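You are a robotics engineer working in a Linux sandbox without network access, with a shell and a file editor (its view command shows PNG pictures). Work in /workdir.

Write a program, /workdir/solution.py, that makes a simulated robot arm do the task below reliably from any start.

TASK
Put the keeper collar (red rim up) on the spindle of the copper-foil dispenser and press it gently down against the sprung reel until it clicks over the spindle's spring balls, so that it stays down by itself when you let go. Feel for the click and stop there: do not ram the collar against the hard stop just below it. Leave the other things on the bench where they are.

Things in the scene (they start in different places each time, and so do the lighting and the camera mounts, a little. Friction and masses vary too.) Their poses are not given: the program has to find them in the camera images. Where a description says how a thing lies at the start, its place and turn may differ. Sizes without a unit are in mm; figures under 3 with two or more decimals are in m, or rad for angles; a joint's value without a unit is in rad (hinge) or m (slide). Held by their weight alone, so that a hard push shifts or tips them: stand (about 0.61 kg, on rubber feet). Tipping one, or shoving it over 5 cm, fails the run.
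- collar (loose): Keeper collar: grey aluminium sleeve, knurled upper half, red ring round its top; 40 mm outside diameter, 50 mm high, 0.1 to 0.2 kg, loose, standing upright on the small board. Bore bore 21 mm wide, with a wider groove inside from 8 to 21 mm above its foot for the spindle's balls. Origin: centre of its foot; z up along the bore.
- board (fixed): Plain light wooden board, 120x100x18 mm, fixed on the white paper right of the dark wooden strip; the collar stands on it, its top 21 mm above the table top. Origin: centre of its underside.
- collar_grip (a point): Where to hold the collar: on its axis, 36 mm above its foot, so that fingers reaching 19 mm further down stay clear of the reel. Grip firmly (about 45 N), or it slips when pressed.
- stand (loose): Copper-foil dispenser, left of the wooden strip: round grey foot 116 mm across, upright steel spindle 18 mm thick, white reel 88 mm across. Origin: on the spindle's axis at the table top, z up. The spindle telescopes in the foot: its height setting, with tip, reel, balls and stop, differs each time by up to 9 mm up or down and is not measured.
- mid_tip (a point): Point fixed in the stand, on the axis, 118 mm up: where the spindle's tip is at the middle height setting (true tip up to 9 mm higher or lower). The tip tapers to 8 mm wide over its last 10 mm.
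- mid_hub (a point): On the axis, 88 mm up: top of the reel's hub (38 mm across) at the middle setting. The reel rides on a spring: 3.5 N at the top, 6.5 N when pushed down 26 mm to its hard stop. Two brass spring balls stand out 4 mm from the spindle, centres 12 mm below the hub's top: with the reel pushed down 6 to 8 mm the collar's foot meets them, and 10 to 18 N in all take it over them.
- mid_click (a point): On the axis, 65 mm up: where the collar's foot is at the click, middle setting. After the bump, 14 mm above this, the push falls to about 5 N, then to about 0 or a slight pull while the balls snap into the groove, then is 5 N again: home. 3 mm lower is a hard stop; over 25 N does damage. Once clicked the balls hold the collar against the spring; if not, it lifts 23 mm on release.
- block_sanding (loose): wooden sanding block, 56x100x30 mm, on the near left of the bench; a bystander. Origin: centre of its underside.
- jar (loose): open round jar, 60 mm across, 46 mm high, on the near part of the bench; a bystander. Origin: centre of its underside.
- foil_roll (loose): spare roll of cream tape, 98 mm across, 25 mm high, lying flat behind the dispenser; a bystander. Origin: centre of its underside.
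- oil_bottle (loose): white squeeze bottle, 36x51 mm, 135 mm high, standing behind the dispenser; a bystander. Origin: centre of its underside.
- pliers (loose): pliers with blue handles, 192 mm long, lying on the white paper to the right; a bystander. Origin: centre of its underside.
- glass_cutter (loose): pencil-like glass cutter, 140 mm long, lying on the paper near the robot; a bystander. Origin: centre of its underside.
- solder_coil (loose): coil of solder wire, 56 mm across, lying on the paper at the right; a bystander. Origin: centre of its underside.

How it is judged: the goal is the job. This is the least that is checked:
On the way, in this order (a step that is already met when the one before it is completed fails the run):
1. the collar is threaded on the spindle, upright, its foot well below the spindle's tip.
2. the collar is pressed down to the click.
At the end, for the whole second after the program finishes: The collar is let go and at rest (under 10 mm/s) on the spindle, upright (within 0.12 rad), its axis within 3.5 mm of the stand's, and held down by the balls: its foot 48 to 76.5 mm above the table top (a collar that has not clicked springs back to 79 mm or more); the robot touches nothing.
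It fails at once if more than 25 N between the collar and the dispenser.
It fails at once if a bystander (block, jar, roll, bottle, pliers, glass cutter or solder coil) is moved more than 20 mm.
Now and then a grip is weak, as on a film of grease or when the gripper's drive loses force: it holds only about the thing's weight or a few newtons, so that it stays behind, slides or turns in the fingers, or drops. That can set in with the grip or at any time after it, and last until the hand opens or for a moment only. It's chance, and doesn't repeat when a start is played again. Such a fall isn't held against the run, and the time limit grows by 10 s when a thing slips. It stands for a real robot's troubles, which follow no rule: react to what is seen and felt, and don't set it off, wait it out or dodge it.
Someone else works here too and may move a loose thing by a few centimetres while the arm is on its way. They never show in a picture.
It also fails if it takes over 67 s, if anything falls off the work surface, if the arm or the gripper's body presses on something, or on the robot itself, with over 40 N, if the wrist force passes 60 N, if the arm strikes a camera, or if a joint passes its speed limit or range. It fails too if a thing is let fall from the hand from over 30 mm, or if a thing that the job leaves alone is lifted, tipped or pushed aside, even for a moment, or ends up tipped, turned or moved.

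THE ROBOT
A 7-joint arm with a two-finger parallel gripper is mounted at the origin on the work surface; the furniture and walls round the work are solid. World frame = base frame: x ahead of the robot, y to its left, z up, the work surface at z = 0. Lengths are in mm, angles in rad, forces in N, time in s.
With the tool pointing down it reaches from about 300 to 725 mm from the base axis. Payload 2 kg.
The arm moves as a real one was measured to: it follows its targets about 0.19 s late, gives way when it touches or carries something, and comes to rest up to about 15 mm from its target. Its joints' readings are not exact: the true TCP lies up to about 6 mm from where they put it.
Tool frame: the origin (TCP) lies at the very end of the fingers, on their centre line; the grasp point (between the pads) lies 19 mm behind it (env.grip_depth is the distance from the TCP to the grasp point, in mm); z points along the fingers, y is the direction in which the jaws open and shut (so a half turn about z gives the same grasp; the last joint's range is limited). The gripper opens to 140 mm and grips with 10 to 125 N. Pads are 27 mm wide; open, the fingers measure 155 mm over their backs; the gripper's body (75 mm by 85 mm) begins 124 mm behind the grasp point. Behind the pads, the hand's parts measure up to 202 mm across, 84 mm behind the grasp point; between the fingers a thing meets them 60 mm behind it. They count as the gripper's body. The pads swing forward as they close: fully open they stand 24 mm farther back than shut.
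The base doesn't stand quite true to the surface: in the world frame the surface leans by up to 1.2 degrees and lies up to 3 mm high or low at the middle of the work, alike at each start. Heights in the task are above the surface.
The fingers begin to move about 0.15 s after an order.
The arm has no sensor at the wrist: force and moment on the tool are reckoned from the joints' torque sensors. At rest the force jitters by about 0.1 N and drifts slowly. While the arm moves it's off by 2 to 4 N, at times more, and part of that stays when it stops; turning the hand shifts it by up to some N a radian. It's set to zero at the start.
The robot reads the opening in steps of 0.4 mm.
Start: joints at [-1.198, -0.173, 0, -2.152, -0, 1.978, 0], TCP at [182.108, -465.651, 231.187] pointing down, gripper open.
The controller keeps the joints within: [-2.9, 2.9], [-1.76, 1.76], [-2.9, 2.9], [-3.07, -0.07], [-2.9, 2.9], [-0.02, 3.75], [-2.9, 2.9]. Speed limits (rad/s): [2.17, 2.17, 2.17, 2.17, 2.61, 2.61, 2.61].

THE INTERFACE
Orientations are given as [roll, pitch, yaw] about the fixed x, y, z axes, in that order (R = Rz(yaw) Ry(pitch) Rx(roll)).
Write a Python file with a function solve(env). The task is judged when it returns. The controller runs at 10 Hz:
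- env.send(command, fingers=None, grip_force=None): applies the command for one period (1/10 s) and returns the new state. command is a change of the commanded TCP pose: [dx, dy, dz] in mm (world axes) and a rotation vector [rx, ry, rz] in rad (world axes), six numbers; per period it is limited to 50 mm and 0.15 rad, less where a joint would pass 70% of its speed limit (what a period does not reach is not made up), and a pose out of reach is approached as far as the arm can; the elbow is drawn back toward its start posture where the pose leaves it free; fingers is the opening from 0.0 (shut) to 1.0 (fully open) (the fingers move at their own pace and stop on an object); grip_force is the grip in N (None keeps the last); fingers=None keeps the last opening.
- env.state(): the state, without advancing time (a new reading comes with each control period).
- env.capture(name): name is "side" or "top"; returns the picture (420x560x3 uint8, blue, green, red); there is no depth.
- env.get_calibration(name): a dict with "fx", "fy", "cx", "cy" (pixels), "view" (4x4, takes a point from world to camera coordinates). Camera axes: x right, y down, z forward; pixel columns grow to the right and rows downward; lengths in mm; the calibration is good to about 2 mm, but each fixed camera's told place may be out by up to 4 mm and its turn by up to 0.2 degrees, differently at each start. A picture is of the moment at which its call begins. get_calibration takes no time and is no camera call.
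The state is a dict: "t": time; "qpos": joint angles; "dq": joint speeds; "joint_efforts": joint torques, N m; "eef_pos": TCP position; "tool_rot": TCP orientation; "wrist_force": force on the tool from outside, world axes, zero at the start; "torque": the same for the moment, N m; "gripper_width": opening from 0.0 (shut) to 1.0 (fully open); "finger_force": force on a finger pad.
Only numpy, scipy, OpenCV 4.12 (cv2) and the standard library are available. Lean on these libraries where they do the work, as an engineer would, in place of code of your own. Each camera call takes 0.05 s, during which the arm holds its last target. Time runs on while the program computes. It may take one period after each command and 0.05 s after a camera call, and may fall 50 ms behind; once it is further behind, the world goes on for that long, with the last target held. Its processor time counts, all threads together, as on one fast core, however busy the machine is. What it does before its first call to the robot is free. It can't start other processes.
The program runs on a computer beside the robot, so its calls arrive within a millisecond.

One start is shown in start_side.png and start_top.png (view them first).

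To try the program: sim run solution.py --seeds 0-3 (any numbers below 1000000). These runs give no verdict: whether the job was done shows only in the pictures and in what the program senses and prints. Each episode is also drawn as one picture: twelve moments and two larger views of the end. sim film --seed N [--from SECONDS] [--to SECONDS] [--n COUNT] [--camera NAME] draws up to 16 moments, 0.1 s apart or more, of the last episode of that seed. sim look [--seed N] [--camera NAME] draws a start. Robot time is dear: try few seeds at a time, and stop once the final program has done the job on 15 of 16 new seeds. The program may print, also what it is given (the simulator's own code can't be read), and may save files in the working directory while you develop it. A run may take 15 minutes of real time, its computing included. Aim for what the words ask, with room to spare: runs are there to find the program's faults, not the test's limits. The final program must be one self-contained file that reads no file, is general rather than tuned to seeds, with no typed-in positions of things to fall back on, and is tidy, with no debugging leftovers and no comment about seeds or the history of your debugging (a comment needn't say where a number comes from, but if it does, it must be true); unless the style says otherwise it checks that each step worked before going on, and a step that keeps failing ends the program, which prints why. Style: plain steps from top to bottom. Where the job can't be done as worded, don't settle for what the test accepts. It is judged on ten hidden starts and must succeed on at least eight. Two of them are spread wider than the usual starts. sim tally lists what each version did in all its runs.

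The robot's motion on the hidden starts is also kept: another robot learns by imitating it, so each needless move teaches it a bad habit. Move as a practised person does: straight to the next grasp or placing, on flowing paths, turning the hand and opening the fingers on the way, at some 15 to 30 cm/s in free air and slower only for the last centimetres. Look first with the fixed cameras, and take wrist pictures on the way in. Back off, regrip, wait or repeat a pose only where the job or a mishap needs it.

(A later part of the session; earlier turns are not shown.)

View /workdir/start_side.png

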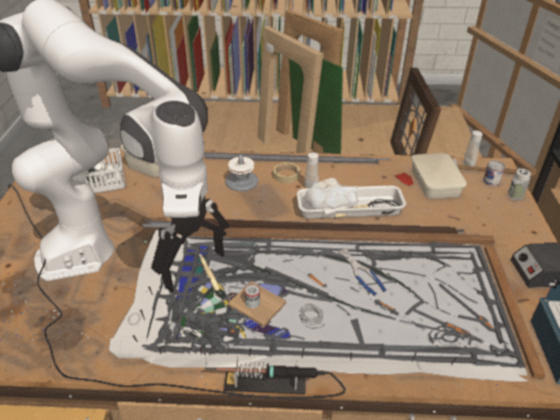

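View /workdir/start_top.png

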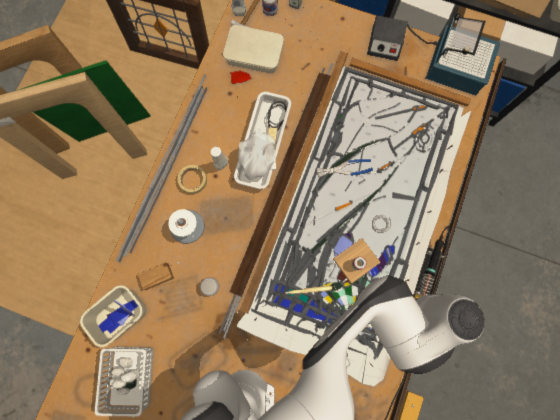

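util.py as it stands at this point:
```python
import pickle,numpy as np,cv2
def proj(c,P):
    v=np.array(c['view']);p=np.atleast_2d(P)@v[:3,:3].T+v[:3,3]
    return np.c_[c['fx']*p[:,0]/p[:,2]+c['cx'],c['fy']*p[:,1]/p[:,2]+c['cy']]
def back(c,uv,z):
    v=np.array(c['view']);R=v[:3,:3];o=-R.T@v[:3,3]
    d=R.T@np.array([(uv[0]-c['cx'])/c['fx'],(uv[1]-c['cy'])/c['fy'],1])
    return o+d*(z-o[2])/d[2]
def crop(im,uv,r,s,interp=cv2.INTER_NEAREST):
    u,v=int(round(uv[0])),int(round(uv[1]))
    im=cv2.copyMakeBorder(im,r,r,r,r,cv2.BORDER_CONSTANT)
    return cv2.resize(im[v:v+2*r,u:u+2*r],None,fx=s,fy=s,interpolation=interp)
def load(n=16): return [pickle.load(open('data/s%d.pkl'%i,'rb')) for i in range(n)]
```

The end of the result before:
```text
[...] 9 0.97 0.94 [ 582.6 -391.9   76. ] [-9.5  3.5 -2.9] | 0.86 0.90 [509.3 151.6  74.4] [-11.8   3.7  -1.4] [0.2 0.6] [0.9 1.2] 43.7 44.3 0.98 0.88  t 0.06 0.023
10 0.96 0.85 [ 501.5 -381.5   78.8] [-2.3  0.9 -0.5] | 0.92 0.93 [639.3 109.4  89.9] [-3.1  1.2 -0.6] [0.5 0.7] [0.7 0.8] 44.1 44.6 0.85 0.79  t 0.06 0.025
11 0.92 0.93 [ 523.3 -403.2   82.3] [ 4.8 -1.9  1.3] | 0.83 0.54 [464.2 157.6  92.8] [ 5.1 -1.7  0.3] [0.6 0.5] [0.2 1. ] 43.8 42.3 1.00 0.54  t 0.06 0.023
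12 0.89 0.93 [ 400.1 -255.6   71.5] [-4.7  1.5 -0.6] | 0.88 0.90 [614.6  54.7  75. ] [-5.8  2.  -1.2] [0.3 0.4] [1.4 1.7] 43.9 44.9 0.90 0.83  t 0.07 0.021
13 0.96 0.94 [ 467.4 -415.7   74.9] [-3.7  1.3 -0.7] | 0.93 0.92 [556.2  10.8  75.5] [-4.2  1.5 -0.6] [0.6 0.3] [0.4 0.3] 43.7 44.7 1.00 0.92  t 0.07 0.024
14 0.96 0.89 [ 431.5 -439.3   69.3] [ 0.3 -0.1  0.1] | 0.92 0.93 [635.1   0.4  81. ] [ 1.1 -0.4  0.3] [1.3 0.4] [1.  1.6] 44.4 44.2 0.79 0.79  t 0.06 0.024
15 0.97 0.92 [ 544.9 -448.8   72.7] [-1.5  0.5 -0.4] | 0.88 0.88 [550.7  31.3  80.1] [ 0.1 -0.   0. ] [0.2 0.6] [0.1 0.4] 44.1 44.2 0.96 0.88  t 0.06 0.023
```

```bash
cd /workdir; cp vis.py p1.py; cat >> p1.py <<'E'

import pickle,time
from scipy.spatial.transform import Rotation as Rot
def solve(env):
    np.set_printoptions(precision=1,suppress=True,linewidth=200)
    L=[];P={}
    T,S=Camera(env,'top'),Camera(env,'side');it,iS=T.capture(),S.capture()
    c,sc=find(T,it,COLLAR_LOOK,np.array([450,-300,71.]),400)
    c2,sc2=find(S,iS,COLLAR_LOOK,c,40)
    r,sr=find(T,it,REEL_LOOK,np.array([500,0,84.]),400)
    c=tri([T,S],[c,c2])[0]
    s=env.state()
    G=dict(cmd=s['eef_pos'].copy(),R=Rot.from_euler('xyz',s['tool_rot']),tag='')
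    def send(p,R=None,f=None,g=None):
        R=G['R'] if R is None else R
        s=env.send(np.r_[p-G['cmd'],(R*G['R'].inv()).as_rotvec()],f,g)
        G['cmd']=p.copy();G['R']=R
        L.append(dict(s,cmd=p.copy(),R=R.as_quat(),tag=G['tag']));return s
    def go(p,R,n,f=None):
        p0,R0=G['cmd'],G['R'];w=(R*R0.inv()).as_rotvec()
        for i in range(1,n+1):
            u=i/n;u=u*u*(3-2*u)
            s=send(p0+(p-p0)*u,Rot.from_rotvec(w*u)*R0,f)
        return s
    def hold(n,f=None,g=None):
        for i in range(n): s=send(G['cmd'],None,f,g)
        return s
    def servo(p,n):
        s=hold(4)
        for i in range(n): s=send(G['cmd']+0.3*(p-s['eef_pos']))
        return s
    def snap(k): P[k]=dict(top=env.capture('top'),side=env.capture('side'),s=env.state())
    R=Rot.from_euler('xyz',[np.pi,0,np.radians(-117)])
    g=c+[0,0,-33]
    G['tag']='over';go(g+[0,0,60],R,18,0.6);hold(4)
    G['tag']='down';go(g,R,8);servo(g,10);snap('pre')
    r2,sr2=find(S,S.capture(),REEL_LOOK,r,40);r=tri([T,S],[r,r2])[0]
    G['tag']='grip';hold(12,0.0,45);snap('grip')
    G['tag']='lift';go(G['cmd']+[0,0,130],R,10);hold(4);snap('lift')
    h=r+[0,0,34+17+18]
    G['tag']='carry';go(h,R,22);servo(h,12);snap('hover')
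    G['tag']='press';f0=env.state()['wrist_force']
    for i in range(110):
        s=send(G['cmd']+[0,0,-1.0])
        if s['wrist_force'][2]-f0[2]>19: break
    G['tag']='hold';hold(4);snap('pressed')
    G['tag']='open';hold(8,0.6);go(G['cmd']+[0,0,100],R,10);snap('end')
    print(c,r)
    pickle.dump(dict(L=L,P=P,c=c,r=r,ctop=env.get_calibration('top'),cside=env.get_calibration('side')),open('data/p1.pkl','wb'))
E
sim run p1.py --seeds 0; cat > show.py <<'E'
import pickle,sys,numpy as np
from scipy.spatial.transform import Rotation as Rot
d=pickle.load(open(sys.argv[1],'rb'))
f=lambda a,p=1:' '.join('%6.*f'%(p,x) for x in a)
for s in d['L']:
    if len(sys.argv)>2 and s['tag'] not in sys.argv[2:]: continue
    print('%5.2f %-6s'%(s['t'],s['tag']),f(s['eef_pos']),'|',f(s['eef_pos']-s['cmd']),'|',f(1000*(Rot.from_euler('xyz',s['tool_rot'])*Rot.from_quat(s['R']).inv()).as_rotvec(),0),'|',f(s['wrist_force']),'|',f(s['torque'],2),'| %.1f %.0f'%(s['gripper_width']*140,s['finger_force']))
E
python3 show.py data/p1.pkl | sed 's/  */ /g'; ls pics
```

```text
seed 0: ran (20.81 s, 0.16 s of it while the program computed)
  peaks (forces smoothed over 0.04 s; joint_speed as a share of its limit): {'wrist_N': 39.19, 'joint_speed': 0.46}
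  printed:
    [ 413.8 -275.1   71.7] [528.4  45.3  41.6]
seed 0 drawn, picture: /workdir/pics/film_19_0.png
1 run
 0.36 over 182.1 -465.6 229.7 | -2.1 -1.7 1.2 | 0 -0 8 | -0.0 -0.5 0.0 | -0.04 0.01 -0.02 | 140.2 0
 0.46 over 182.2 -465.5 229.6 | -7.8 -6.5 4.5 | 0 0 29 | -0.8 -0.9 -0.5 | -0.15 0.14 -0.03 | 129.9 0
 0.56 over 183.8 -464.1 228.8 | -15.4 -12.6 8.9 | 2 1 56 | -1.5 -0.7 -0.4 | -0.13 0.21 -0.00 | 105.0 0
 0.66 over 188.3 -459.3 225.8 | -23.0 -17.8 12.6 | 7 5 79 | -1.4 -0.1 0.9 | -0.03 0.14 0.01 | 84.5 0
 0.76 over 197.3 -452.3 220.2 | -28.5 -22.7 15.2 | 11 10 100 | -1.9 -0.8 -0.8 | -0.14 0.28 -0.01 | 84.2 0
 0.86 over 210.3 -443.3 212.4 | -31.9 -27.1 16.7 | 13 15 119 | 0.1 -2.2 -0.2 | -0.32 -0.04 -0.07 | 84.2 0
 0.96 over 226.5 -431.7 203.1 | -33.4 -30.1 17.5 | 14 18 135 | 0.0 0.0 -1.2 | 0.01 -0.05 0.02 | 84.2 0
 1.06 over 244.5 -418.0 193.0 | -34.1 -31.9 18.0 | 15 19 146 | 0.1 -0.5 -0.2 | -0.10 -0.09 -0.02 | 84.2 0
 1.16 over 263.3 -402.7 182.8 | -34.6 -32.4 18.6 | 15 20 154 | 0.3 -1.2 0.5 | -0.21 -0.15 -0.03 | 84.2 0
 1.26 over 282.2 -386.3 172.7 | -35.0 -31.8 19.4 | 13 20 158 | 1.7 -0.9 0.6 | -0.16 -0.40 -0.02 | 84.2 0
 1.36 over 300.6 -369.3 163.2 | -35.3 -30.2 20.5 | 9 20 158 | 0.8 0.1 -0.7 | -0.03 -0.22 -0.00 | 84.2 0
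 1.46 over 318.7 -352.5 153.7 | -35.0 -28.0 21.1 | 6 21 154 | 2.8 -1.6 -0.7 | -0.26 -0.56 -0.04 | 84.2 0
 1.56 over 336.2 -336.6 144.1 | -33.9 -25.6 20.7 | 2 21 147 | 1.2 -0.6 -0.8 | -0.09 -0.28 -0.02 | 84.2 0
 1.66 over 353.1 -321.5 134.5 | -31.4 -22.4 19.2 | 1 20 136 | 2.3 0.3 -2.1 | 0.13 -0.38 0.04 | 84.2 0
 1.76 over 368.9 -307.5 125.3 | -27.7 -18.3 16.9 | 2 18 120 | 2.9 -0.6 -2.4 | -0.04 -0.50 0.03 | 84.2 0
 1.86 over 382.8 -294.9 117.0 | -23.0 -13.3 13.7 | 5 15 101 | 3.4 -1.7 -0.6 | -0.23 -0.65 0.00 | 84.2 0
 1.96 over 393.9 -284.0 109.5 | -17.8 -7.2 9.6 | 9 12 77 | 3.6 -0.9 -1.2 | -0.10 -0.65 0.02 | 84.2 0
 2.06 over 401.8 -275.5 103.5 | -12.0 -0.4 4.8 | 12 10 51 | 3.2 -2.3 -1.8 | -0.40 -0.56 -0.03 | 84.2 0
 2.16 over 406.6 -270.0 99.5 | -7.1 5.1 0.8 | 15 9 29 | 3.8 -1.2 -2.2 | -0.19 -0.70 0.03 | 84.2 0
 2.26 over 408.8 -267.4 97.6 | -5.0 7.7 -1.1 | 16 9 19 | 2.0 -1.7 -1.0 | -0.31 -0.40 -0.03 | 84.2 0
 2.36 over 409.1 -267.3 97.4 | -4.7 7.8 -1.3 | 17 9 13 | 1.9 -1.8 -1.5 | -0.31 -0.40 -0.02 | 84.2 0
 2.46 over 408.9 -268.3 97.7 | -4.8 6.8 -1.0 | 17 8 10 | 2.3 -1.8 -1.1 | -0.29 -0.44 0.00 | 84.2 0
 2.56 down 408.8 -269.0 98.0 | -5.0 6.1 1.9 | 17 7 9 | 3.0 -2.4 -1.1 | -0.38 -0.58 0.01 | 84.2 0
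 2.66 down 408.8 -269.4 97.8 | -5.0 5.7 8.5 | 16 7 8 | 3.3 -2.2 -0.9 | -0.36 -0.61 0.01 | 84.2 0
 2.76 down 409.7 -269.9 96.1 | -4.1 5.2 16.3 | 15 6 8 | 3.3 -2.3 -0.7 | -0.40 -0.64 0.01 | 84.2 0
 2.86 down 411.2 -270.7 91.4 | -2.5 4.4 22.7 | 14 5 8 | 2.5 -2.6 0.3 | -0.44 -0.51 -0.02 | 84.2 0
 2.96 down 412.3 -271.3 83.0 | -1.5 3.8 25.3 | 14 4 8 | 3.9 -2.2 1.0 | -0.40 -0.78 0.03 | 84.2 0
 3.06 down 412.4 -271.5 71.8 | -1.4 3.6 23.7 | 15 5 8 | 6.1 -1.8 -1.1 | -0.26 -1.12 0.12 | 84.2 0
 3.16 down 412.1 -271.4 60.1 | -1.7 3.7 18.8 | 17 7 8 | 3.4 -3.1 -1.3 | -0.52 -0.67 -0.01 | 84.2 0
 3.26 down 411.8 -271.1 49.7 | -2.0 4.0 11.0 | 19 8 7 | 3.6 -1.8 -0.3 | -0.35 -0.72 0.03 | 84.2 0
 3.36 down 411.8 -270.9 42.4 | -2.0 4.2 3.7 | 21 9 7 | 1.9 -3.2 -1.0 | -0.55 -0.44 -0.05 | 84.2 0
 3.46 down 412.0 -270.8 38.8 | -1.8 4.3 0.1 | 22 10 7 | 1.8 -1.7 -0.2 | -0.34 -0.43 -0.01 | 84.2 0
 3.56 down 412.1 -270.9 38.1 | -1.6 4.2 -0.6 | 21 10 7 | 1.4 -1.3 0.0 | -0.24 -0.36 -0.00 | 84.2 0
 3.66 down 412.4 -271.1 38.1 | -1.3 4.0 -0.6 | 20 9 8 | 1.9 -1.8 -0.6 | -0.29 -0.40 -0.01 | 84.2 0
 3.76 down 412.5 -271.2 38.1 | -1.7 5.1 -0.8 | 20 9 8 | 1.7 -1.5 -0.8 | -0.23 -0.40 0.00 | 84.2 0
 3.86 down 412.4 -271.5 38.1 | -2.1 6.0 -1.0 | 19 10 8 | 1.8 -2.1 -0.3 | -0.36 -0.39 -0.03 | 84.2 0
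 3.96 down 412.1 -272.1 38.1 | -2.8 6.5 -1.2 | 19 10 7 | 1.7 -1.7 -0.3 | -0.30 -0.37 -0.01 | 84.2 0
 4.06 down 411.7 -272.8 38.0 | -3.7 6.6 -1.4 | 18 10 5 | 1.9 -0.6 -0.3 | -0.09 -0.42 0.03 | 84.2 0
 4.16 down 411.4 -273.6 38.0 | -4.7 6.6 -1.7 | 17 10 4 | 2.7 -1.0 -0.4 | -0.13 -0.57 0.06 | 84.2 0
 4.26 down 411.2 -274.1 38.1 | -5.5 6.5 -1.8 | 17 10 3 | 3.7 -1.5 -0.8 | -0.22 -0.72 0.06 | 84.2 0
 4.36 down 411.6 -274.7 38.5 | -6.0 6.2 -1.6 | 16 9 3 | 2.8 -1.6 -2.1 | -0.24 -0.51 0.02 | 84.2 0
 4.46 down 412.3 -275.2 39.0 | -5.9 5.8 -1.2 | 15 8 3 | 3.2 -2.0 -1.6 | -0.28 -0.60 0.04 | 84.2 0
 4.56 down 413.1 -275.6 39.5 | -5.6 5.4 -0.5 | 14 7 4 | 3.2 -2.0 -0.9 | -0.32 -0.60 0.03 | 84.2 0
 4.66 down 413.7 -275.8 39.9 | -5.2 5.0 0.1 | 13 7 4 | 2.3 -2.3 -1.0 | -0.36 -0.46 -0.01 | 84.2 0
 4.91 grip 414.1 -275.6 40.1 | -4.7 5.2 0.2 | 12 7 5 | 2.5 -2.2 -1.2 | -0.34 -0.46 -0.00 | 84.2 0
 5.01 grip 414.1 -275.7 40.1 | -4.8 5.2 0.2 | 12 7 5 | 2.3 -2.3 -1.5 | -0.35 -0.44 -0.02 | 73.9 0
 5.11 grip 414.0 -275.8 40.0 | -4.9 5.0 0.2 | 11 7 5 | 2.2 -2.5 -0.9 | -0.37 -0.46 -0.00 | 49.0 0
 5.21 grip 415.6 -277.1 41.5 | -3.3 3.8 1.7 | 9 4 5 | 2.2 -3.5 -0.2 | -0.60 -0.52 -0.07 | 39.2 45
 5.31 grip 415.2 -276.8 40.6 | -3.6 4.0 0.8 | 10 6 5 | 1.5 -1.6 6.4 | -0.18 -0.30 -0.02 | 39.2 46
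 5.41 grip 415.4 -277.0 40.7 | -3.5 3.9 0.8 | 9 6 5 | 2.3 -1.9 1.5 | -0.27 -0.46 0.02 | 39.2 45
 5.51 grip 415.4 -277.0 40.7 | -3.5 3.9 0.8 | 9 6 6 | 2.2 -2.0 1.4 | -0.24 -0.41 -0.00 | 39.2 45
 5.61 grip 415.4 -277.0 40.6 | -3.5 3.8 0.8 | 9 6 6 | 2.0 -1.8 1.8 | -0.19 -0.34 0.00 | 39.2 45
 5.71 grip 415.4 -277.0 40.7 | -3.5 3.8 0.8 | 9 6 6 | 2.2 -2.1 1.6 | -0.22 -0.38 0.00 | 39.2 45
 5.81 grip 415.4 -277.0 40.7 | -3.4 3.8 0.8 | 8 6 6 | 2.1 -1.6 1.5 | -0.15 -0.36 0.01 | 39.2 45
 5.91 grip 415.4 -277.0 40.7 | -3.4 3.8 0.8 | 8 6 6 | 2.2 -1.7 1.6 | -0.15 -0.39 0.01 | 39.2 45
 6.01 grip 415.4 -277.0 40.6 | -3.4 3.8 0.8 | 8 6 6 | 2.1 -1.7 1.7 | -0.14 -0.41 0.01 | 39.2 45
 6.21 lift 415.4 -277.1 40.7 | -3.4 3.8 -2.8 | 8 7 7 | 2.4 -1.8 1.0 | -0.15 -0.45 0.01 | 39.2 45
 6.31 lift 415.5 -277.2 40.8 | -3.3 3.6 -12.6 | 7 7 7 | 2.8 -2.1 -2.0 | -0.30 -0.58 0.02 | 39.2 45
 6.41 lift 416.5 -278.2 41.7 | -2.3 2.7 -26.2 | 6 5 6 | 3.1 -2.6 -2.4 | -0.43 -0.64 0.02 | 39.2 45
 6.51 lift 418.1 -279.7 46.2 | -0.7 1.1 -39.4 | 5 5 6 | 2.3 -2.4 -3.1 | -0.35 -0.51 0.01 | 39.2 45
 6.61 lift 419.4 -281.3 57.1 | 0.6 -0.5 -47.7 | 4 7 6 | 2.9 -2.3 -3.9 | -0.35 -0.55 0.01 | 39.2 45
 6.71 lift 420.6 -283.0 74.0 | 1.8 -2.2 -50.1 | 2 8 5 | 4.3 -1.5 -3.3 | -0.19 -0.79 0.09 | 39.2 45
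 6.81 lift 421.4 -284.4 94.5 | 2.6 -3.6 -47.3 | -2 8 5 | 2.7 -2.2 -3.0 | -0.25 -0.48 0.01 | 39.2 45
 6.91 lift 421.6 -285.3 115.7 | 2.8 -4.4 -40.6 | -5 7 5 | 2.8 -2.1 -0.8 | -0.34 -0.62 0.04 | 39.2 45
 7.01 lift 421.3 -285.6 134.9 | 2.4 -4.7 -31.3 | -9 6 5 | 3.3 -3.2 -2.9 | -0.39 -0.57 0.01 | 39.2 45
 7.11 lift 420.7 -285.5 150.2 | 1.8 -4.7 -19.6 | -12 5 5 | 2.5 -1.5 -1.0 | -0.20 -0.53 0.03 | 39.2 45
 7.21 lift 420.1 -285.4 160.1 | 1.3 -4.6 -9.7 | -14 4 4 | 3.7 -1.2 -2.2 | -0.09 -0.68 0.09 | 39.2 45
 7.31 lift 419.6 -285.1 164.1 | 0.8 -4.3 -5.7 | -14 4 4 | 4.2 -3.1 -2.7 | -0.42 -0.75 0.04 | 39.2 45
 7.41 lift 419.1 -284.7 164.2 | 0.2 -3.9 -5.6 | -13 6 4 | 3.9 -3.3 -3.1 | -0.42 -0.71 0.03 | 39.2 45
 7.51 lift 418.7 -284.5 164.1 | -0.1 -3.7 -5.7 | -12 6 4 | 4.6 -3.1 -3.3 | -0.45 -0.84 0.05 | 39.2 45
 7.71 carry 418.6 -284.4 164.1 | -0.9 -5.5 -5.4 | -12 7 4 | 5.0 -2.9 -3.3 | -0.37 -0.90 0.07 | 39.2 45
 7.81 carry 418.9 -284.0 164.1 | -2.5 -10.7 -4.3 | -12 7 5 | 5.0 -2.9 -3.3 | -0.37 -0.90 0.08 | 39.2 45
 7.91 carry 420.0 -282.1 164.1 | -4.4 -17.9 -2.8 | -12 7 9 | 4.7 -2.7 -2.3 | -0.37 -0.90 0.10 | 39.2 45
 8.01 carry 422.5 -277.9 163.9 | -5.9 -25.5 -0.8 | -11 7 13 | 2.8 -3.1 -1.4 | -0.44 -0.59 0.02 | 39.2 45
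 8.11 carry 425.9 -270.1 162.6 | -7.3 -32.1 0.6 | -10 10 15 | 3.5 -2.9 -1.6 | -0.40 -0.69 0.06 | 39.2 45
 8.21 carry 430.2 -257.8 160.1 | -8.6 -36.5 1.0 | -8 14 16 | 1.7 -3.8 -0.4 | -0.64 -0.48 -0.04 | 39.2 45
 8.31 carry 435.2 -241.8 156.7 | -9.9 -39.0 1.1 | -4 20 17 | 1.8 -2.9 -1.0 | -0.44 -0.47 -0.01 | 39.2 45
 8.41 carry 440.5 -223.3 153.1 | -11.3 -40.4 1.1 | -1 27 19 | 2.6 -2.5 -2.1 | -0.34 -0.57 0.01 | 39.2 45
 8.51 carry 446.6 -203.3 149.7 | -12.2 -41.6 1.5 | 1 31 20 | 3.9 -1.1 -2.4 | -0.16 -0.81 0.08 | 39.2 45
 8.61 carry 453.5 -182.4 146.3 | -12.6 -42.5 2.1 | 1 32 21 | 2.9 -3.5 -2.6 | -0.52 -0.64 0.00 | 39.2 45
 8.71 carry 460.3 -160.7 143.0 | -13.3 -43.0 2.8 | -1 31 21 | 3.5 -2.7 -2.0 | -0.36 -0.74 0.04 | 39.2 45
 8.81 carry 466.8 -138.5 140.1 | -14.3 -42.9 3.9 | -3 30 21 | 2.9 -2.2 -2.4 | -0.31 -0.61 0.02 | 39.2 45
 8.91 carry 472.8 -116.1 137.7 | -15.6 -42.3 5.5 | -6 27 22 | 3.5 -3.4 -1.6 | -0.50 -0.78 0.02 | 39.2 45
 9.01 carry 478.8 -93.9 135.4 | -16.6 -41.2 7.0 | -9 25 22 | 1.4 -3.4 -2.0 | -0.55 -0.38 -0.06 | 39.2 45
 9.11 carry 484.8 -72.0 132.1 | -17.4 -39.3 7.3 | -10 22 21 | 3.3 -3.0 -2.8 | -0.41 -0.69 0.02 | 39.2 45
 9.21 carry 489.6 -50.8 127.5 | -18.7 -36.6 6.1 | -9 20 20 | 2.8 -2.6 -1.9 | -0.35 -0.65 0.01 | 39.2 45
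 9.31 carry 493.8 -30.6 122.8 | -20.1 -33.0 4.4 | -7 19 19 | 2.7 -2.9 -2.6 | -0.40 -0.60 -0.01 | 39.2 45
 9.41 carry 498.4 -11.8 118.9 | -20.4 -28.7 3.2 | -4 19 17 | 1.5 -2.9 -2.3 | -0.45 -0.39 -0.04 | 39.2 45
 9.51 carry 503.3 5.1 116.0 | -19.5 -23.6 2.4 | 0 18 15 | 3.9 -2.6 -3.1 | -0.39 -0.78 0.03 | 39.2 45
 9.61 carry 507.9 19.9 113.6 | -17.9 -17.8 1.7 | 5 18 13 | 3.0 -3.3 -1.9 | -0.52 -0.61 -0.03 | 39.2 45
 9.71 carry 511.4 24.6 114.1 | -16.3 -18.7 3.2 | -5 17 9 | -1.9 -8.5 1.8 | -2.17 1.10 -0.08 | 39.2 50
 9.81 carry 512.0 26.1 114.6 | -16.4 -19.2 4.0 | -12 17 5 | -2.3 -10.3 4.9 | -2.84 1.18 -0.10 | 39.2 51
 9.91 carry 512.2 26.6 114.8 | -16.1 -18.7 4.2 | -16 17 2 | -2.8 -10.3 6.2 | -2.93 1.28 -0.11 | 39.2 51
10.01 carry 512.4 26.8 114.9 | -16.0 -18.5 4.3 | -17 18 0 | -3.2 -11.0 6.0 | -3.04 1.38 -0.15 | 39.2 51
10.11 carry 512.4 26.7 114.9 | -16.0 -18.6 4.3 | -18 18 -0 | -3.4 -10.1 6.4 | -2.85 1.37 -0.12 | 39.2 51
10.21 carry 512.3 26.5 114.8 | -16.1 -18.8 4.2 | -18 19 -1 | -2.9 -10.2 6.0 | -2.84 1.34 -0.11 | 39.2 51
10.31 carry 512.3 26.6 114.8 | -20.9 -24.3 5.5 | -18 19 -1 | -3.1 -10.8 6.3 | -2.95 1.38 -0.09 | 39.2 51
10.41 carry 513.2 27.7 115.0 | -24.8 -28.9 6.9 | -18 19 -1 | -2.4 -9.9 4.1 | -2.75 1.02 -0.07 | 39.2 50
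10.51 carry 516.7 31.2 114.7 | -25.8 -30.6 8.0 | -19 17 -1 | -3.5 -9.2 5.6 | -2.77 1.42 -0.08 | 39.2 51
10.61 carry 521.7 36.0 114.6 | -24.3 -30.0 9.1 | -20 15 -1 | -1.8 -10.3 6.4 | -2.99 1.07 -0.07 | 39.2 51
10.71 carry 526.9 40.9 114.4 | -21.1 -27.9 10.1 | -20 12 -1 | -2.8 -10.3 7.9 | -3.07 1.25 -0.12 | 39.2 51
10.81 carry 531.2 44.7 114.3 | -17.3 -25.5 11.1 | -21 10 -1 | -3.1 -10.2 8.6 | -3.11 1.33 -0.13 | 39.2 51
10.91 carry 533.8 46.6 114.2 | -13.8 -23.7 12.1 | -21 10 -1 | -3.0 -10.0 8.9 | -3.11 1.41 -0.12 | 39.2 51
11.01 carry 534.5 47.0 114.1 | -11.5 -22.9 13.2 | -22 11 -2 | -3.4 -10.4 8.5 | -3.14 1.57 -0.11 | 39.2 52
11.11 carry 534.3 46.6 114.0 | -9.8 -22.8 14.1 | -22 12 -2 | -4.1 -10.6 8.0 | -3.09 1.63 -0.14 | 39.2 52
11.21 carry 534.2 46.4 113.8 | -8.2 -22.6 14.9 | -23 12 -3 | -4.2 -10.4 8.0 | -3.03 1.67 -0.14 | 39.2 52
11.31 carry 534.1 46.2 113.8 | -6.5 -22.4 15.8 | -23 13 -3 | -4.7 -10.4 8.1 | -3.01 1.76 -0.17 | 39.2 52
11.41 carry 533.9 46.0 113.5 | -5.0 -22.3 16.6 | -24 13 -3 | -4.7 -10.6 9.2 | -3.10 1.76 -0.17 | 39.2 53
11.61 press 533.0 44.6 112.7 | -5.9 -23.7 16.7 | -25 15 -5 | -5.4 -10.1 12.1 | -3.03 1.99 -0.14 | 39.2 54
11.71 press 532.9 44.6 112.6 | -6.0 -23.7 17.6 | -25 15 -5 | -5.0 -10.2 13.0 | -3.14 1.91 -0.12 | 39.2 54
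11.81 press 532.9 44.6 112.6 | -5.9 -23.8 18.6 | -25 15 -5 | -4.8 -10.1 12.9 | -3.09 1.92 -0.12 | 39.2 54
11.91 press 532.9 44.6 112.5 | -6.0 -23.8 19.6 | -26 15 -5 | -4.7 -10.3 13.5 | -3.12 1.89 -0.11 | 39.2 54
12.01 press 532.8 44.5 112.5 | -6.1 -23.9 20.5 | -26 15 -5 | -4.7 -10.6 13.7 | -3.15 1.94 -0.12 | 39.2 54
12.11 press 532.8 44.4 112.4 | -6.1 -23.9 21.4 | -26 16 -5 | -4.6 -10.4 14.4 | -3.14 1.92 -0.11 | 39.2 54
12.21 press 532.8 44.4 112.4 | -6.1 -24.0 22.4 | -27 16 -5 | -4.8 -10.3 14.7 | -3.14 1.92 -0.10 | 39.2 54
12.31 press 532.6 44.3 112.2 | -6.3 -24.0 23.2 | -27 16 -5 | -3.5 -10.1 13.6 | -3.15 1.40 -0.11 | 39.2 53
12.41 press 532.6 44.2 112.2 | -6.3 -24.2 24.2 | -27 16 -5 | -3.8 -9.6 14.0 | -2.97 1.49 -0.11 | 39.2 53
12.51 press 532.5 44.2 112.2 | -6.4 -24.2 25.2 | -28 16 -5 | -3.2 -9.6 14.4 | -3.01 1.40 -0.08 | 39.2 53
12.61 press 532.4 44.2 112.0 | -6.5 -24.2 26.0 | -28 16 -5 | -1.9 -9.7 13.8 | -3.05 0.96 -0.09 | 39.2 52
12.71 press 532.4 44.1 111.8 | -6.4 -24.3 26.8 | -28 16 -5 | -1.5 -9.6 13.2 | -3.06 0.92 -0.07 | 39.2 51
12.81 press 532.7 44.0 111.0 | -6.2 -24.4 27.0 | -28 15 -5 | -0.5 -8.8 12.6 | -2.94 0.70 -0.01 | 39.2 51
12.91 press 533.1 43.7 109.5 | -5.8 -24.6 26.6 | -28 15 -5 | -1.2 -10.8 13.2 | -3.24 0.73 -0.09 | 39.2 51
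13.01 press 533.5 43.5 108.3 | -5.3 -24.8 26.3 | -28 14 -6 | -0.5 -11.3 14.3 | -3.31 0.63 -0.08 | 39.2 51
13.11 press 533.9 43.4 107.2 | -5.0 -25.0 26.2 | -28 14 -6 | -0.6 -10.9 13.8 | -3.29 0.62 -0.07 | 39.2 51
13.21 press 534.2 43.3 106.4 | -4.7 -25.0 26.4 | -28 13 -6 | -1.0 -11.4 14.1 | -3.36 0.70 -0.09 | 39.2 51
13.31 press 534.5 43.2 105.6 | -4.4 -25.1 26.6 | -28 13 -6 | -1.8 -12.3 13.5 | -3.50 0.84 -0.16 | 39.2 50
13.41 press 534.7 43.2 105.2 | -4.2 -25.2 27.2 | -28 12 -6 | -3.2 -11.8 15.3 | -3.38 1.14 -0.19 | 39.2 50
13.51 press 534.7 43.2 105.2 | -4.2 -25.2 28.2 | -28 12 -6 | -3.4 -11.6 15.8 | -3.41 1.22 -0.18 | 39.2 51
13.61 press 534.7 43.2 105.1 | -4.2 -25.2 29.1 | -29 12 -6 | -3.3 -11.8 16.7 | -3.48 1.22 -0.18 | 39.2 50
13.71 press 534.7 43.2 104.9 | -4.2 -25.2 29.9 | -29 12 -6 | -3.3 -12.3 16.8 | -3.50 1.26 -0.18 | 39.2 50
13.81 press 534.7 43.1 104.8 | -4.2 -25.3 30.8 | -29 12 -6 | -3.2 -12.1 16.2 | -3.46 1.23 -0.16 | 39.2 50
13.91 press 534.7 43.1 104.6 | -4.2 -25.3 31.6 | -29 11 -6 | -3.6 -11.5 17.7 | -3.36 1.36 -0.16 | 39.2 50
14.01 press 534.7 43.1 104.4 | -4.1 -25.3 32.4 | -29 11 -6 | -4.2 -11.4 18.6 | -3.39 1.49 -0.16 | 39.2 50
14.11 press 534.8 43.1 104.3 | -4.1 -25.3 33.3 | -29 11 -6 | -4.5 -11.3 19.3 | -3.36 1.60 -0.16 | 39.2 50
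14.21 press 534.7 43.1 104.2 | -4.1 -25.3 34.2 | -30 11 -6 | -4.2 -11.4 19.1 | -3.36 1.56 -0.17 | 39.2 49
14.31 press 534.7 43.1 103.6 | -4.1 -25.3 34.7 | -30 10 -6 | -4.3 -11.4 19.1 | -3.42 1.56 -0.14 | 39.2 49
14.41 press 534.7 43.0 102.8 | -4.2 -25.4 34.9 | -30 10 -6 | -3.2 -12.0 18.0 | -3.52 1.30 -0.15 | 39.2 49
14.51 press 534.1 42.9 100.0 | -4.8 -25.4 33.0 | -30 11 -6 | -2.1 -11.5 13.7 | -3.37 1.04 -0.11 | 39.2 47
14.61 press 532.4 43.3 93.6 | -6.5 -25.1 27.6 | -29 16 -5 | -1.3 -12.1 12.4 | -3.46 0.83 -0.08 | 39.2 49
14.71 press 531.9 43.4 88.9 | -7.0 -25.0 23.9 | -29 19 -5 | -2.7 -10.3 11.5 | -2.98 1.11 -0.09 | 39.2 49
14.81 press 531.8 43.4 86.9 | -7.1 -25.0 22.9 | -29 21 -5 | -2.3 -10.6 14.1 | -3.07 1.10 -0.07 | 39.2 50
14.91 press 531.8 43.4 86.8 | -7.1 -25.0 23.8 | -30 21 -5 | -2.8 -11.1 14.8 | -3.18 1.24 -0.07 | 39.2 50
15.01 press 531.8 43.3 86.8 | -7.1 -25.0 24.8 | -30 21 -5 | -2.9 -11.0 15.0 | -3.13 1.28 -0.06 | 39.2 50
15.11 press 531.8 43.3 86.8 | -7.1 -25.1 25.8 | -30 21 -4 | -2.9 -11.0 15.0 | -3.14 1.33 -0.07 | 39.2 50
15.21 press 531.8 43.3 86.8 | -7.1 -25.1 26.8 | -30 21 -4 | -3.3 -11.2 15.6 | -3.15 1.39 -0.07 | 39.2 50
15.31 press 531.8 43.3 86.8 | -7.1 -25.1 27.8 | -30 21 -4 | -3.4 -11.2 16.5 | -3.18 1.46 -0.08 | 39.2 50
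15.41 press 531.8 43.3 86.7 | -7.1 -25.1 28.7 | -30 21 -4 | -3.8 -11.3 17.2 | -3.17 1.59 -0.08 | 39.2 50
15.51 press 531.8 43.3 86.7 | -7.1 -25.1 29.7 | -31 21 -4 | -4.2 -11.4 17.8 | -3.19 1.69 -0.09 | 39.2 50
15.61 press 531.8 43.3 86.7 | -7.1 -25.1 30.7 | -31 21 -4 | -4.4 -11.5 18.5 | -3.21 1.75 -0.09 | 39.2 50
15.71 press 531.8 43.3 86.7 | -7.1 -25.1 31.7 | -31 21 -4 | -4.2 -11.2 19.3 | -3.18 1.81 -0.08 | 39.2 50
15.81 press 531.8 43.3 86.6 | -7.1 -25.1 32.6 | -31 20 -4 | -4.6 -11.5 19.9 | -3.18 1.90 -0.08 | 39.2 50
15.91 press 531.8 43.3 86.6 | -7.1 -25.1 33.6 | -31 20 -4 | -5.1 -11.0 20.6 | -3.16 2.02 -0.09 | 39.2 50
16.01 press 531.8 43.3 86.6 | -7.1 -25.1 34.6 | -31 20 -4 | -5.3 -11.0 21.4 | -3.15 2.10 -0.07 | 39.2 51
16.11 press 531.8 43.3 86.5 | -7.1 -25.1 35.6 | -31 20 -4 | -5.7 -11.0 22.0 | -3.13 2.23 -0.09 | 39.2 50
16.21 press 531.8 43.3 86.5 | -7.1 -25.1 36.5 | -31 20 -4 | -5.9 -11.0 22.7 | -3.14 2.29 -0.09 | 39.2 51
16.31 press 531.8 43.3 86.5 | -7.1 -25.1 37.5 | -32 20 -4 | -6.3 -11.2 23.6 | -3.16 2.40 -0.08 | 39.2 51
16.41 press 531.8 43.3 86.5 | -7.1 -25.1 38.5 | -32 20 -4 | -6.6 -11.0 24.3 | -3.17 2.50 -0.09 | 39.2 51
16.51 press 531.8 43.2 86.4 | -7.1 -25.1 39.4 | -32 20 -4 | -6.5 -10.9 25.2 | -3.15 2.57 -0.08 | 39.2 51
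16.61 press 531.8 43.3 86.4 | -7.1 -25.1 40.4 | -32 20 -4 | -6.6 -10.8 25.5 | -3.15 2.62 -0.08 | 39.2 51
16.71 press 531.8 43.2 86.4 | -7.1 -25.1 41.4 | -32 20 -4 | -6.9 -10.8 26.3 | -3.15 2.73 -0.08 | 39.2 51
16.81 press 531.8 43.2 86.4 | -7.1 -25.1 42.4 | -32 20 -4 | -7.5 -10.7 26.8 | -3.16 2.81 -0.10 | 39.2 51
16.91 press 531.8 43.2 86.3 | -7.1 -25.2 43.3 | -32 20 -4 | -7.2 -11.2 27.9 | -3.24 2.88 -0.09 | 39.2 51
17.01 press 531.8 43.2 86.3 | -7.1 -25.1 44.3 | -32 20 -4 | -7.4 -11.4 28.5 | -3.28 2.93 -0.09 | 39.2 51
17.11 press 531.8 43.2 86.3 | -7.1 -25.2 45.3 | -32 20 -4 | -7.8 -11.3 29.4 | -3.25 3.02 -0.09 | 39.2 51
17.21 hold 531.8 43.2 86.2 | -7.1 -25.2 45.3 | -32 20 -4 | -7.9 -11.2 29.8 | -3.25 3.12 -0.09 | 39.2 51
17.31 hold 531.8 43.2 86.3 | -7.1 -25.2 45.3 | -32 20 -3 | -8.1 -11.3 29.8 | -3.26 3.12 -0.09 | 39.2 51
17.41 hold 531.8 43.2 86.3 | -7.1 -25.2 45.3 | -32 20 -3 | -7.8 -11.4 29.7 | -3.29 3.10 -0.10 | 39.2 51
17.51 hold 531.8 43.2 86.3 | -7.1 -25.2 45.3 | -33 20 -3 | -8.0 -11.8 29.7 | -3.31 3.12 -0.11 | 39.2 51
17.71 open 531.8 43.2 86.3 | -7.1 -25.2 45.3 | -33 20 -3 | -8.2 -11.7 29.5 | -3.29 3.18 -0.12 | 39.2 51
17.81 open 530.9 43.9 83.6 | -8.0 -24.5 42.6 | -32 21 -3 | -2.5 -6.4 8.2 | -1.47 1.25 -0.04 | 49.0 4
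17.91 open 527.0 50.2 68.2 | -11.9 -18.2 27.2 | -26 27 2 | 1.5 -3.3 -0.5 | -0.45 -0.40 0.06 | 73.9 0
18.01 open 523.9 53.7 65.8 | -15.0 -14.7 24.8 | -27 33 2 | -0.3 -7.0 8.2 | -2.15 0.43 -0.18 | 83.8 3
18.11 open 524.9 53.9 65.3 | -14.0 -14.5 24.3 | -26 30 1 | -5.6 -6.2 17.8 | -2.07 1.91 -0.21 | 83.8 9
18.21 open 525.2 54.1 65.3 | -13.7 -14.3 24.3 | -26 29 1 | -5.6 -6.0 15.7 | -1.91 1.82 -0.22 | 84.2 8
18.31 open 525.2 54.1 65.3 | -13.7 -14.3 24.3 | -26 29 1 | -5.3 -6.5 15.9 | -1.89 1.81 -0.22 | 84.2 8
18.41 open 525.2 54.1 65.3 | -13.7 -14.3 24.3 | -26 29 1 | -5.2 -6.5 15.9 | -1.96 1.81 -0.22 | 84.2 8
18.51 open 525.2 54.1 65.3 | -13.7 -14.3 21.5 | -26 29 2 | -5.3 -6.5 16.0 | -1.96 1.80 -0.23 | 84.2 8
18.61 open 525.2 54.1 65.3 | -13.7 -14.3 13.9 | -26 29 1 | -5.3 -6.7 16.0 | -1.96 1.79 -0.23 | 84.2 8
18.71 open 525.3 54.1 65.5 | -13.6 -14.3 2.9 | -26 29 2 | -5.0 -6.1 12.5 | -1.79 1.81 -0.21 | 83.8 6
18.81 open 525.4 54.1 65.7 | -13.5 -14.3 -10.5 | -26 28 2 | -3.8 -5.6 6.5 | -1.47 1.54 -0.14 | 83.8 4
18.91 open 526.3 54.6 67.5 | -12.6 -13.8 -23.5 | -26 26 2 | -0.8 -6.8 3.9 | -1.58 0.83 -0.12 | 83.8 3
19.01 open 527.9 55.3 74.7 | -11.0 -13.1 -31.1 | -25 25 2 | -2.7 -4.7 2.3 | -1.08 1.03 -0.13 | 83.8 2
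19.11 open 531.1 56.7 87.2 | -7.7 -11.7 -32.2 | -24 20 1 | 0.5 -2.1 2.0 | -0.48 0.21 0.03 | 83.8 2
19.21 open 537.2 59.4 102.0 | -1.7 -9.0 -28.6 | -21 7 1 | 4.7 -1.6 -0.8 | -0.14 -0.90 0.11 | 83.8 0
19.31 open 541.4 62.0 115.0 | 2.5 -6.4 -23.2 | -18 -1 3 | 1.7 -2.3 -2.0 | -0.23 -0.31 -0.02 | 83.8 0
19.41 open 542.9 63.1 125.5 | 4.0 -5.3 -15.5 | -18 -4 3 | 4.0 -1.9 -0.9 | -0.21 -0.74 0.08 | 83.8 0
film_19_0.png
```

```bash
cd /workdir; cat > snaps.py <<'E'
from util import *
import sys
d=pickle.load(open(sys.argv[1],'rb'))
rows=[[],[]]
for k,p in d['P'].items():
    rows[0].append(crop(p['top'],proj(d['ctop'],p['s']['eef_pos'])[0],50,3,cv2.INTER_CUBIC))
    rows[1].append(crop(p['side'],proj(d['cside'],p['s']['eef_pos']+[0,0,40])[0],50,3,cv2.INTER_CUBIC))
cv2.imwrite('z.png',np.vstack([np.hstack(r) for r in rows]))
E
python3 snaps.py data/p1.pkl
```

View /workdir/z.png

View /workdir/pics/film_19_0.png

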